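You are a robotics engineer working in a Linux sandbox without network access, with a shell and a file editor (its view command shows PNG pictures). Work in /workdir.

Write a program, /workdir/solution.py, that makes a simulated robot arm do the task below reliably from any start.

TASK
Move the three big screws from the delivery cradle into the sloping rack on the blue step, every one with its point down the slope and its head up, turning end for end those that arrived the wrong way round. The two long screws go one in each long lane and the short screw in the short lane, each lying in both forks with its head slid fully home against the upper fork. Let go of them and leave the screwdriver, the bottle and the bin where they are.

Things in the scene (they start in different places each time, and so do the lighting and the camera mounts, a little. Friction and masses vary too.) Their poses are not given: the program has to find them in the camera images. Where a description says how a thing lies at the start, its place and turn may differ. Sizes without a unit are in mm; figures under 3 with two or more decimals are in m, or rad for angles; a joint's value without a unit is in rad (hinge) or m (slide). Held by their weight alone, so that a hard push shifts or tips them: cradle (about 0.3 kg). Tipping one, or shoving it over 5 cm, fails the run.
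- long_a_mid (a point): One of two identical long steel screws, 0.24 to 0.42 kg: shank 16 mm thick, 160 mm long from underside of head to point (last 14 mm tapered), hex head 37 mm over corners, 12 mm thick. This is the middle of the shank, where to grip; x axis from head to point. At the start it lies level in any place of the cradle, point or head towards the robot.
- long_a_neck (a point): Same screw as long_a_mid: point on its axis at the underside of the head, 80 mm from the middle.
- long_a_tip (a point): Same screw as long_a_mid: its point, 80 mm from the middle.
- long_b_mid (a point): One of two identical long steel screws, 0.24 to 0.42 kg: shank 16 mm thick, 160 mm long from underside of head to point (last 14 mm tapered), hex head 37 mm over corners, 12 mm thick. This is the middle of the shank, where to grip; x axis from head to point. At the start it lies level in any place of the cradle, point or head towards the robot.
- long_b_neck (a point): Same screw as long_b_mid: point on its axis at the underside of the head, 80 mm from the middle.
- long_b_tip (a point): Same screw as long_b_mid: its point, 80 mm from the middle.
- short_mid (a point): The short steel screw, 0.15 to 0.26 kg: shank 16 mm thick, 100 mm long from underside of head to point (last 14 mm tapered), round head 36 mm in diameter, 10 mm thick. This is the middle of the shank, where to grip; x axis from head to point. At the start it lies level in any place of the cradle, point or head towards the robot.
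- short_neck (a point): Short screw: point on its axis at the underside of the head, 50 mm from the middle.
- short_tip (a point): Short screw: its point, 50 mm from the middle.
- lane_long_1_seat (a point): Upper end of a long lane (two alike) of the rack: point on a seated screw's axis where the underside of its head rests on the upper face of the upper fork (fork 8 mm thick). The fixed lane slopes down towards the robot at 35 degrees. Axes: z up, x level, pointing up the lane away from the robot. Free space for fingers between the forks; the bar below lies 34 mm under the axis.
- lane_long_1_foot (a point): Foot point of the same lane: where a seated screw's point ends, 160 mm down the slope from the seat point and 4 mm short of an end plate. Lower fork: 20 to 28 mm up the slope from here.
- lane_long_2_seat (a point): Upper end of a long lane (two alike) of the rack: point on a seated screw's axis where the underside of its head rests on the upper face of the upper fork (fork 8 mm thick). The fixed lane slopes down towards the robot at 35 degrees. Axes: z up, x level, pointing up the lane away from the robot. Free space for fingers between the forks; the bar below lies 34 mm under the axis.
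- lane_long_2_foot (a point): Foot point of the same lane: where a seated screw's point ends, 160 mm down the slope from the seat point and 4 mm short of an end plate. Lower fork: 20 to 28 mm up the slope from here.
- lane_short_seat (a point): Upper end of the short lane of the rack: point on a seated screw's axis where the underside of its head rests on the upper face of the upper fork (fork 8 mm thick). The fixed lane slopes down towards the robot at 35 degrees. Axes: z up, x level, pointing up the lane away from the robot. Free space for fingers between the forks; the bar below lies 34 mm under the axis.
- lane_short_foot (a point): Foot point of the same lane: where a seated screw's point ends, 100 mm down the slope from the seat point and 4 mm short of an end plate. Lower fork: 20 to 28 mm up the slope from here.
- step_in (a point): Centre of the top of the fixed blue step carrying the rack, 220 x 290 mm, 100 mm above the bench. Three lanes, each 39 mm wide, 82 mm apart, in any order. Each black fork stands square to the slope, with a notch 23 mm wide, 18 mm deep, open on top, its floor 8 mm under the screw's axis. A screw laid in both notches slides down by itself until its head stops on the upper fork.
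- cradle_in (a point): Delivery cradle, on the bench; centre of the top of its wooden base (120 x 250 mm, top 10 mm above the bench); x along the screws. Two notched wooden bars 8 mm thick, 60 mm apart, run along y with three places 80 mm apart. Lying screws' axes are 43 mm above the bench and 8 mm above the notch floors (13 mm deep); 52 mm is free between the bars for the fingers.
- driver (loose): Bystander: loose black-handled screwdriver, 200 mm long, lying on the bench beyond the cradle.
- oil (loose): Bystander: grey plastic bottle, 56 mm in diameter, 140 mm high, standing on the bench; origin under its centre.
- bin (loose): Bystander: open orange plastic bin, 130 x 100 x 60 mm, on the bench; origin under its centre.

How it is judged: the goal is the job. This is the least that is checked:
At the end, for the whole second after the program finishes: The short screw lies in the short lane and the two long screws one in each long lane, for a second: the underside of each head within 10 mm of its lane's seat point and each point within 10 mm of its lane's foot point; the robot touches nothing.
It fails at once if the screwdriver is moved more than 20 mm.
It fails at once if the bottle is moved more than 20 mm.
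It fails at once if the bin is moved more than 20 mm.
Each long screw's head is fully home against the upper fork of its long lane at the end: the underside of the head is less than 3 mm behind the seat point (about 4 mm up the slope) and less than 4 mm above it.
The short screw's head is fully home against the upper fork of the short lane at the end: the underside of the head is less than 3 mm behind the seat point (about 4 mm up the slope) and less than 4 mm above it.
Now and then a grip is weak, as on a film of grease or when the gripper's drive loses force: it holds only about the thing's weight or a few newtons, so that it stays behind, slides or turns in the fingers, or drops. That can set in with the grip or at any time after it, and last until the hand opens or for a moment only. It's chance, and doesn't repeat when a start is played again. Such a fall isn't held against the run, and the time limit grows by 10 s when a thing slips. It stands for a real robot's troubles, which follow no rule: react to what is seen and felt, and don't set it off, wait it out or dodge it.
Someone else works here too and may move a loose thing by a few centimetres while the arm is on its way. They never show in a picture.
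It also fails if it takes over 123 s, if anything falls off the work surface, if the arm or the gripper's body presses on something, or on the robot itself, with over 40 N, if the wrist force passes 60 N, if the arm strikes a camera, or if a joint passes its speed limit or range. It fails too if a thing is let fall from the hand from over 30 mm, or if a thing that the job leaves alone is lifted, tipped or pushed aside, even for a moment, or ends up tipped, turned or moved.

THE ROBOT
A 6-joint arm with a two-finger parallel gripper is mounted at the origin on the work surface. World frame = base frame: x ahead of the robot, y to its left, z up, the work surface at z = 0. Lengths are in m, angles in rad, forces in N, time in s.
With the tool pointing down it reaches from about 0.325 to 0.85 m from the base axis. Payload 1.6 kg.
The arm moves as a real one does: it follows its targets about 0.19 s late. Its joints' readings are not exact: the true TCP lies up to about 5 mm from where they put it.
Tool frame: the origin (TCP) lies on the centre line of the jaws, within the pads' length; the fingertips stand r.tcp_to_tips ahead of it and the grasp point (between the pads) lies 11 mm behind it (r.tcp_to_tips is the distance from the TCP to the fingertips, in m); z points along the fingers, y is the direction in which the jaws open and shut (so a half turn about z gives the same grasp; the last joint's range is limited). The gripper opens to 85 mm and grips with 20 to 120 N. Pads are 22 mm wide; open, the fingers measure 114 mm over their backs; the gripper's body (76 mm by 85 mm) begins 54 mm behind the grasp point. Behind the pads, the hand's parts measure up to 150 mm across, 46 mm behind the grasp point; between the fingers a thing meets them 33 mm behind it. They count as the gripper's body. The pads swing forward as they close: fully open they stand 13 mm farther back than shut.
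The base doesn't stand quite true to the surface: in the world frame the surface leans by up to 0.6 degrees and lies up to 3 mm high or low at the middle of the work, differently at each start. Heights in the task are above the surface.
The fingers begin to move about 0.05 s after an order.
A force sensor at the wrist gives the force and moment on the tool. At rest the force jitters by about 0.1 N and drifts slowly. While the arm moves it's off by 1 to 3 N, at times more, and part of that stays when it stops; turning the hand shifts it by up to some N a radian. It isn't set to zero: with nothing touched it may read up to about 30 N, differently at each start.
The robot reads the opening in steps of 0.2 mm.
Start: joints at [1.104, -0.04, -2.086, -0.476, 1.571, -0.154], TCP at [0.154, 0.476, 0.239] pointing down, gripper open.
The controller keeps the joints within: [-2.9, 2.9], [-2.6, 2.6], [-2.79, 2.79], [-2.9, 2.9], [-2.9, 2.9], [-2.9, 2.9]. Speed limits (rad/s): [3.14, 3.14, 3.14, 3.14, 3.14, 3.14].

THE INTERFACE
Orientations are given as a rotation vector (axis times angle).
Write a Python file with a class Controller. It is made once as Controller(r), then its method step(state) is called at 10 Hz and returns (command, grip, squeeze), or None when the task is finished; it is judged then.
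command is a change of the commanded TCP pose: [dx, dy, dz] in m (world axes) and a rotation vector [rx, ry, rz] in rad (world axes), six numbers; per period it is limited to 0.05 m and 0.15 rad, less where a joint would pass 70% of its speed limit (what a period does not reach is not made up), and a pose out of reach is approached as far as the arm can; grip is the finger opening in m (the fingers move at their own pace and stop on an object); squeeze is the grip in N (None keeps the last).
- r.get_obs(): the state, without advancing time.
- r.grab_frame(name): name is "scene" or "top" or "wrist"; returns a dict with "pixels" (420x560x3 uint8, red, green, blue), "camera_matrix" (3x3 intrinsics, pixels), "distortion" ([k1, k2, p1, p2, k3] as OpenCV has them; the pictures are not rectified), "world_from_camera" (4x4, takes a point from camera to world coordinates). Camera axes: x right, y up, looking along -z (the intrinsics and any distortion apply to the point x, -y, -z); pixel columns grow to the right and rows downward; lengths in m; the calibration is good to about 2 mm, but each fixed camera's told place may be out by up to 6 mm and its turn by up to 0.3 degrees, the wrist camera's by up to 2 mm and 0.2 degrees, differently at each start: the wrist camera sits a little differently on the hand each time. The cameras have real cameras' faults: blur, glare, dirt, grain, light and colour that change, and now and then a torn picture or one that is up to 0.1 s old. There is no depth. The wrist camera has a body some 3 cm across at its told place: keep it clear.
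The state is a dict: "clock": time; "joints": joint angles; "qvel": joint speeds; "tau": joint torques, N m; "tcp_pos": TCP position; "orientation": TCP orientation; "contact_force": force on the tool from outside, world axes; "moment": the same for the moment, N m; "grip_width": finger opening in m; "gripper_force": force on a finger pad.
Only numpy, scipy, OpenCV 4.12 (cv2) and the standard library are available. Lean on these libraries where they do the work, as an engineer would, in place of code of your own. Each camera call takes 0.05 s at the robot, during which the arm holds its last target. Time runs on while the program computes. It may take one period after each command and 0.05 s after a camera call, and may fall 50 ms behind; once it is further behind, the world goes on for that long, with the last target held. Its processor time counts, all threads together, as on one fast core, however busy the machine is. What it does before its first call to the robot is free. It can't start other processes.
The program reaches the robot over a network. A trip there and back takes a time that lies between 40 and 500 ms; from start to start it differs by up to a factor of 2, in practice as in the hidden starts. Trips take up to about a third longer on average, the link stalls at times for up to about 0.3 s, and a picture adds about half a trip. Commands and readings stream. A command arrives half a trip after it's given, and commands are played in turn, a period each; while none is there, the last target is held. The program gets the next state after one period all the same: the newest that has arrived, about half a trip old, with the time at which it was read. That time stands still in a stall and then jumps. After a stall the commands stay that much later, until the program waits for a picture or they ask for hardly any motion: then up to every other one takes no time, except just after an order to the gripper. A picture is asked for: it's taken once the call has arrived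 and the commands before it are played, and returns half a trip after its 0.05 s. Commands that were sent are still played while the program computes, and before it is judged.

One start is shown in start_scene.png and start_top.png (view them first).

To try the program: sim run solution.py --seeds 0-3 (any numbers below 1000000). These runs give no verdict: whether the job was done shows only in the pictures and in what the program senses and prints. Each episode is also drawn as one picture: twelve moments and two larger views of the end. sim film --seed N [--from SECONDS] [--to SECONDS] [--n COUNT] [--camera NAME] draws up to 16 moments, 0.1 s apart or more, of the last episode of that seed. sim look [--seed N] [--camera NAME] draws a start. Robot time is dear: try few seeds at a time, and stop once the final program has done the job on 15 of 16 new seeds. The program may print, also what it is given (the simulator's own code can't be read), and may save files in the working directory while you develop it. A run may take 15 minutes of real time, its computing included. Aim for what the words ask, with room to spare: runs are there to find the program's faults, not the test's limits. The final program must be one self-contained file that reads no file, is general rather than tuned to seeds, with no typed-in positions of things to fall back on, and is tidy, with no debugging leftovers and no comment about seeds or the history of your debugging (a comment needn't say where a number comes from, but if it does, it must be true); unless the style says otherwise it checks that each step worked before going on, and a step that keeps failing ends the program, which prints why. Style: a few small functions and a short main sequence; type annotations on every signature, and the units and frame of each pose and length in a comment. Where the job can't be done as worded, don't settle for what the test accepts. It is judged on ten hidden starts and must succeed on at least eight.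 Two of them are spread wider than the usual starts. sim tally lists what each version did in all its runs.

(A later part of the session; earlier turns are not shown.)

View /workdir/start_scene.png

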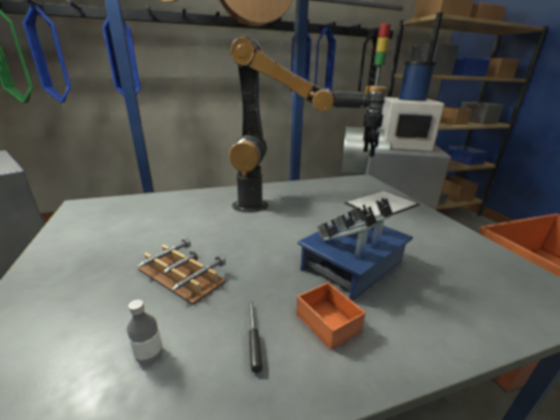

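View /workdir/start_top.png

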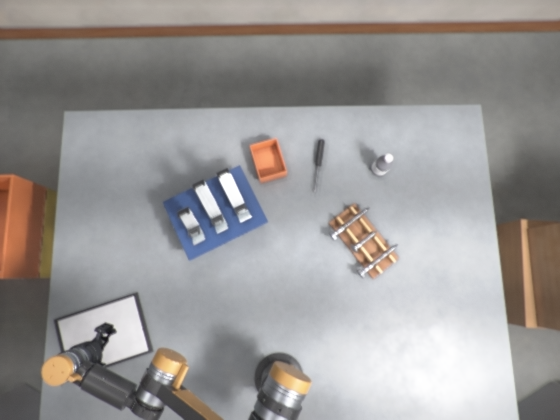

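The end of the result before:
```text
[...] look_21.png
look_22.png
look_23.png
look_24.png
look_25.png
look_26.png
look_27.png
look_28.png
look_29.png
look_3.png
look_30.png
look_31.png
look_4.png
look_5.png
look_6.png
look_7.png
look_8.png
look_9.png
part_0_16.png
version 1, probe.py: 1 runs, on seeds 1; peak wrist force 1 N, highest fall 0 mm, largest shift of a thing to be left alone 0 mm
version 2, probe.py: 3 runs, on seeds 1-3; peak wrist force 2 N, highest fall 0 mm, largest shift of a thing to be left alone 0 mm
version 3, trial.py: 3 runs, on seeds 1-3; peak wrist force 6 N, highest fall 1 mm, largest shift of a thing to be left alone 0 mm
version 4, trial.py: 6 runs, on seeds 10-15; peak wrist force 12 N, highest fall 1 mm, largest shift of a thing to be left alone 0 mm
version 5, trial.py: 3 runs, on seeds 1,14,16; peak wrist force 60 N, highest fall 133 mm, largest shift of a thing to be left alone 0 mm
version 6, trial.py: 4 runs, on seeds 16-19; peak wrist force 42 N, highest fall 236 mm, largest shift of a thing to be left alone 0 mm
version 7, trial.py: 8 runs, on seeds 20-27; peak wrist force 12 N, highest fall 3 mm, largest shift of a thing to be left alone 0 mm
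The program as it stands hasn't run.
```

```bash
cd /workdir && cat dev.py show.py; ls -lt d | head -14; ls pics | grep film | tail -12; sed -n 20,36p src/b_vis.py
```

```text
import pickle,glob,time,cv2,numpy as np
np.set_printoptions(precision=4,suppress=True,linewidth=170)
for _f in sorted(glob.glob('/workdir/src/[a-d]_*.py')): exec(open(_f).read())
def draw(im,view,T,o,col=(0,0,255),s=2):
    for u in view.pixels(T,o.points):
        if np.abs(u).max()<2000: cv2.circle(im,(int(u[0]*s+s/2),int(u[1]*s+s/2)),1,col,-1)
def canvas(view,s=2):
    im=cv2.resize(np.uint8(view.colour[...,::-1]*(.6+.4*view.edges[...,2:])),None,fx=s,fy=s); return np.ascontiguousarray(im)
def drawbox(im,view,B,col,s=2): draw(im,view,np.eye(4),box_outline(B,view.eye,NO_BOXES),col,s)
def tool_of(st):
    T=np.eye(4);T[:3,:3]=Rotation.from_rotvec(st['orientation']).as_matrix();T[:3,3]=st['tcp_pos'];return T
def xyz(T): return np.r_[T[:3,3]*1e3,np.degrees(Rotation.from_matrix(T[:3,:3]).as_euler('xyz'))].round(1)
def sheet(ims,n,name='m.png'):
    ims=list(ims)+[0*ims[0]]*(-len(ims)%n); cv2.imwrite(name,np.vstack([np.hstack(ims[k:k+n]) for k in range(0,len(ims),n)]))
cv2.setNumThreads(1)
def load(n):
    D=pickle.load(open(glob.glob(f'/workdir/d/r{n}*')[0],'rb'));D['mount']=np.linalg.solve(tool_of(D['fr'][0]['st']),D['fr'][0]['world_from_camera']);return D
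def getview(D,i):
    f=D['fr'][i]
    if f['name']!='wrist': return View(f),None
    T=f['world_from_camera']@np.linalg.inv(D['mount']);return View({**f,'world_from_camera':f.get('camera',f['world_from_camera'])},T@finger_boxes(f['st']['grip_width'])),T
def drawscrew(im,v,T,L,col=(0,255,0),s=1): m=match_screw(v.smoothed(T[:3,3]),L,T);draw(im,v,m.pose,m.outline,col,s)
from dev import *
import sys
ims=[]
for n in sys.argv[1:]:
  n,*rg=n.split(':');D=load(n)
  for i in range(int(rg[0]) if rg else 2,min(len(D['fr']),int(rg[1]) if len(rg)>1 else 99)):
    v,T=getview(D,i);im=np.ascontiguousarray(D['fr'][i]['pixels'][...,::-1])
    for t,tag,j,k in D['ev']:
        if j!=i: continue
        if tag=='held': drawscrew(im,v,k['fit'][0],k['held']['length'])
        if tag=='cand' and k['apart'] and k['fit'][1]>50: drawscrew(im,v,k['fit'][0],k['length'],(255,0,255))
        if tag=='home': drawscrew(im,v,k['fit'][0],k['length'])
        if tag=='track': drawscrew(im,v,k['fit'][0],k['length'])
    cv2.putText(im,f"{i} {D['fr'][i]['st']['clock']:.1f}",(5,20),0,.6,(0,255,255),2);ims.append(im)
sheet(ims,4)
total 451032
-rw-r--r-- 1 agent agent 11652243 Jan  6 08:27 r24079_6513.pkl
-rw-r--r-- 1 agent agent 11621329 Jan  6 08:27 r24077_6516.pkl
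-rw-r--r-- 1 agent agent 11650188 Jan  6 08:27 r24075_5949.pkl
-rw-r--r-- 1 agent agent 11622739 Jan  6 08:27 r24074_6256.pkl
-rw-r--r-- 1 agent agent 11644153 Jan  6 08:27 r24023_2962.pkl
-rw-r--r-- 1 agent agent 11646853 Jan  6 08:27 r24023_2957.pkl
-rw-r--r-- 1 agent agent 11652993 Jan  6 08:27 r24021_2964.pkl
-rw-r--r-- 1 agent agent 11632549 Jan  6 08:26 r24016_2963.pkl
-rw-r--r-- 1 agent agent 22566194 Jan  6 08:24 r23852_27475.pkl
-rw-r--r-- 1 agent agent 19619081 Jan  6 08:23 r23835_27471.pkl
-rw-r--r-- 1 agent agent 16768655 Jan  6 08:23 r23822_27473.pkl
-rw-r--r-- 1 agent agent 16735656 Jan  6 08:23 r23816_27472.pkl
-rw-r--r-- 1 agent agent 52459791 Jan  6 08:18 r23505_21710.pkl
film_28_22.png
film_28_23.png
film_28_24.png
film_28_25.png
film_28_26.png
film_28_27.png
film_4_1.png
film_4_2.png
film_4_3.png
film_7_1.png
film_7_2.png
film_7_3.png
        self.shades = cv2.transform(np.sqrt(self.colour * np.float32(128 / self.colour[:250].mean())), 3 * np.eye(3) - 2 / 3)
        height, width = self.colour.shape[:2]
        u, v = np.meshgrid(np.arange(1.5, width, 4), np.arange(1.5, height, 4))
        rays = np.c_[u.ravel(), v.ravel(), np.ones(u.size)] @ np.linalg.inv(self.projection[:, :3]).T
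        blocked = np.float32(hidden(self.eye + rays, self.eye, hand).reshape(u.shape))
        self.free = np.float32(cv2.resize(blocked, None, fx=4, fy=4)[:height, :width] < 0.1)
        self.free[350:] = 0
        self.find_edges(1.0)

    def find_edges(self, blur: float) -> None:
        """Per pixel: the edge's strength against its surroundings times cos and sin of twice its angle."""
        self.image = cv2.GaussianBlur(self.shades, (0, 0), blur)
        cos2, sin2, power = gradients(self.image, blur)
        gain = self.free / (0.5 * power + 0.5 * cv2.GaussianBlur(power, (0, 0), 2 + 2 * blur) + 0.008)
        self.edges = cv2.merge([cv2.GaussianBlur(part * gain, (0, 0), 1) for part in (cos2, sin2)] + [self.free])

    def smoothed(self, point: Array) -> "View":
```

```bash
cd /workdir && export OMP_NUM_THREADS=1 OPENBLAS_NUM_THREADS=1 && cat > t14.py <<'E'
from dev import *
ims=[]
for n in '24079 24077 24075 24074 24023_2962 24023_2957 24021 24016'.split():
    D=load(n); first=None
    for t,tag,i,k in D['ev']:
        if tag=='cradle':
            if first is None: first=k['fit'][0]; 
            v,T=getview(D,i)
            d=xyz(np.linalg.solve(first,k['fit'][0]))
            print(n,i,round(t,1),d,round(k['fit'][1]),round(k['fit'][2],2),'eye',apply(np.linalg.inv(first),v.eye[None])[0].round(3))
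            if abs(d[0])>4.5 and len(ims)<6:
                im=canvas(v); drawbox(im,v,first@cradle_boxes(),(0,255,0)); drawbox(im,v,k['fit'][0]@cradle_boxes(),(0,0,255)); ims.append(im[:700])
sheet(ims[:4],2)
E
python3 t14.py
```

View /workdir/pics/film_28_27.png

```text
24079 3 7.1 [ 0.  0.  0. -0.  0.  0.] 170 0.8 eye [ 0.059 -0.002  0.412]
24079 4 11.6 [ 6.7 -0.4  1.6 -0.  -0.  -0. ] 139 0.82 eye [-0.111  0.     0.252]
24079 8 30.6 [ 7.9  0.5  2.3  0.  -0.1 -0.1] 123 0.88 eye [-0.104 -0.081  0.254]
24079 12 49.7 [ 5.4 -1.1  1.9 -0.  -0.1  0.1] 133 0.92 eye [-0.103  0.063  0.254]
24077 3 6.1 [ 0. -0.  0. -0.  0.  0.] 164 0.79 eye [0.068 0.    0.409]
24077 4 10.6 [ 5.3  1.3 -1.8  0.   0.  -0.2] 91 0.71 eye [-0.157 -0.097  0.251]
24077 8 29.1 [1.6 2.5 1.  0.  0.2 0. ] 180 0.92 eye [-0.064 -0.079  0.252]
24077 12 44.9 [-0.2 -0.2  0.6  0.1  0.3 -0.1] 128 0.92 eye [-0.019  0.084  0.277]
24075 3 7.2 [ 0.  0.  0.  0.  0. -0.] 169 0.8 eye [0.061 0.009 0.412]
24075 4 11.8 [ 0.  -0.2 -0.3  0.1 -0.  -0.3] 120 0.74 eye [-0.113 -0.001  0.252]
24075 8 30.4 [ 0.3  0.1  0.5  0.1  0.1 -0.1] 153 0.96 eye [-0.074 -0.077  0.266]
24075 12 49.9 [-2.1 -1.   0.6  0.1  0.2 -0.1] 150 0.96 eye [-0.072  0.081  0.268]
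24074 3 6.4 [-0.  0.  0.  0.  0.  0.] 174 0.81 eye [ 0.063 -0.004  0.409]
24074 4 10.9 [ 5.5  1.1  1.2 -0.1 -0.  -0. ] 116 0.73 eye [-0.111 -0.115  0.249]
24074 8 27.5 [ 0.   0.2  0.4 -0.1  0.1  0. ] 180 0.96 eye [0.023 0.    0.276]
24074 12 44.7 [ 3.5 -2.8  2.5 -0.1  0.1  0.2] 190 0.9 eye [-0.107  0.162  0.245]
24023_2962 3 7.1 [ 0.  0. -0.  0.  0. -0.] 169 0.8 eye [ 0.069 -0.004  0.412]
24023_2962 4 11.7 [ 3.6  0.2  0.7 -0.   0.4  0. ] 154 0.84 eye [-0.074  0.001  0.267]
24023_2962 8 30.3 [ 5.3  0.9  1.3 -0.   0.3 -0.1] 117 0.85 eye [-0.107 -0.08   0.254]
24023_2962 12 48.8 [ 3.1 -0.7  0.9 -0.1  0.2 -0.2] 163 1.0 eye [-0.104  0.081  0.254]
24023_2957 3 7.1 [0. 0. 0. 0. 0. 0.] 162 0.78 eye [ 0.068 -0.008  0.408]
24023_2957 4 11.7 [ 4.9  0.3  1.8  0.  -0.  -0.1] 109 0.81 eye [-0.112 -0.081  0.252]
24023_2957 8 30.4 [ 2.2 -0.8  1.5 -0.  -0.2  0. ] 136 0.88 eye [-0.107  0.082  0.255]
24023_2957 12 48.7 [ 3.8 -0.2  0.9 -0.  -0.2  0. ] 169 0.93 eye [-0.11   0.002  0.254]
24021 3 7.7 [ 0.  0.  0.  0.  0. -0.] 174 0.82 eye [0.07  0.006 0.407]
24021 4 12.4 [ 0.5  0.3  0.6 -0.   0.3  0.1] 118 0.9 eye [-0.074  0.042  0.263]
24021 8 31.3 [ 1.9  1.   0.7 -0.1  0.3  0. ] 140 0.82 eye [-0.109 -0.     0.254]
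24021 12 50.1 [ 3.1  1.7  0.8 -0.1  0.3  0. ] 121 0.86 eye [-0.108 -0.08   0.254]
24016 3 6.8 [0. 0. 0. 0. 0. 0.] 152 0.75 eye [ 0.068 -0.004  0.404]
24016 4 11.3 [ 2.8 -0.5  0.3 -0.   0.   0.1] 127 0.86 eye [-0.074  0.08   0.267]
24016 8 29.2 [ 5.9  1.5  0.2 -0.   0.   0. ] 85 0.69 eye [-0.109 -0.081  0.253]
24016 12 46.6 [ 4.4  0.8 -0.3 -0.1  0.   0. ] 132 0.79 eye [-0.109  0.     0.253]
```

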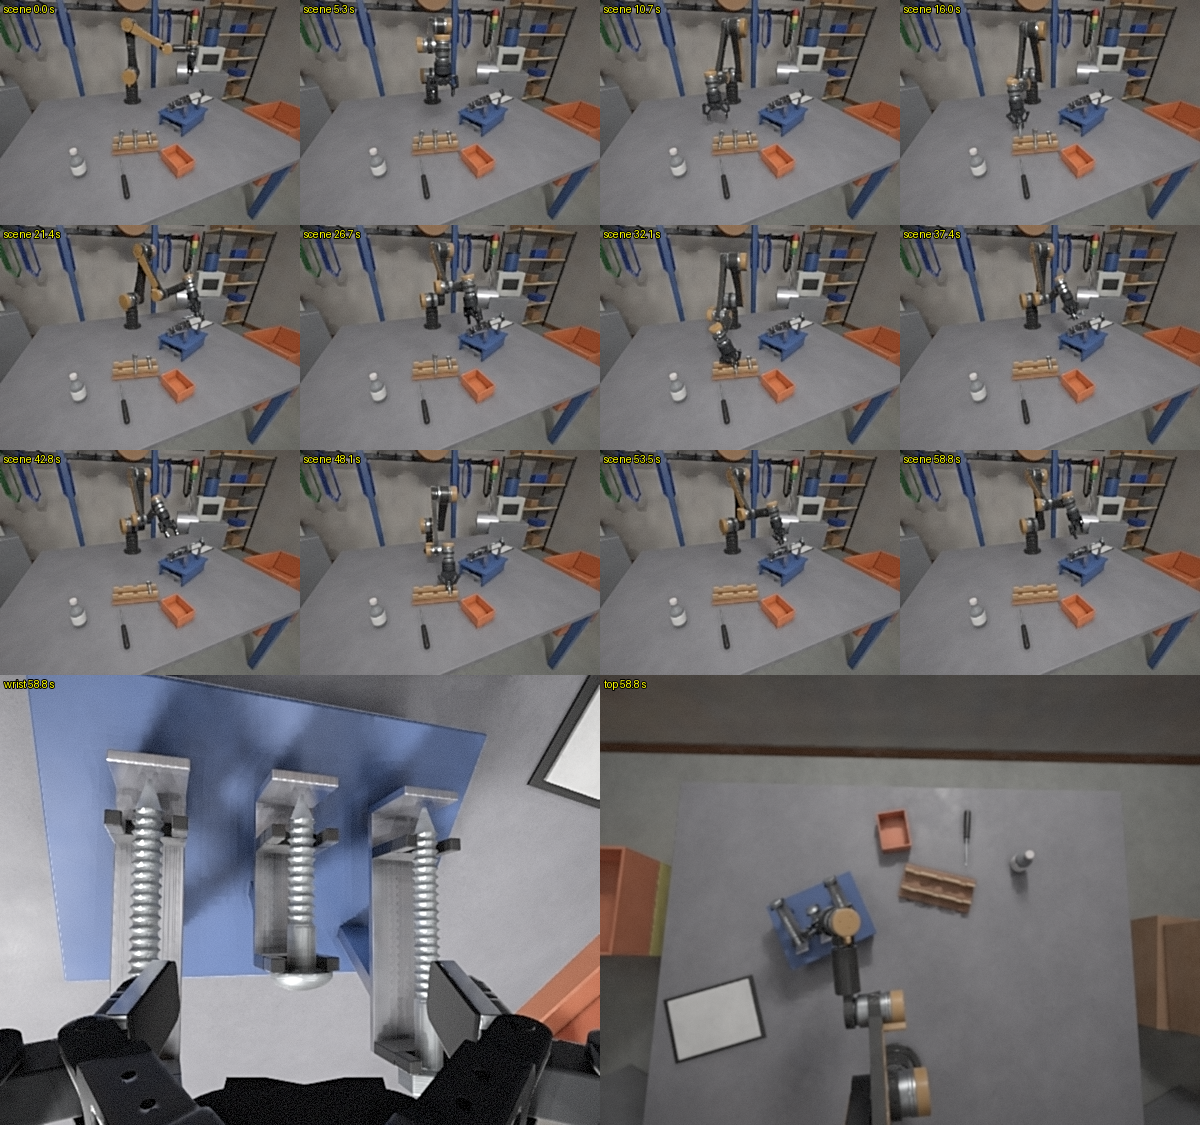

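View /workdir/m.png

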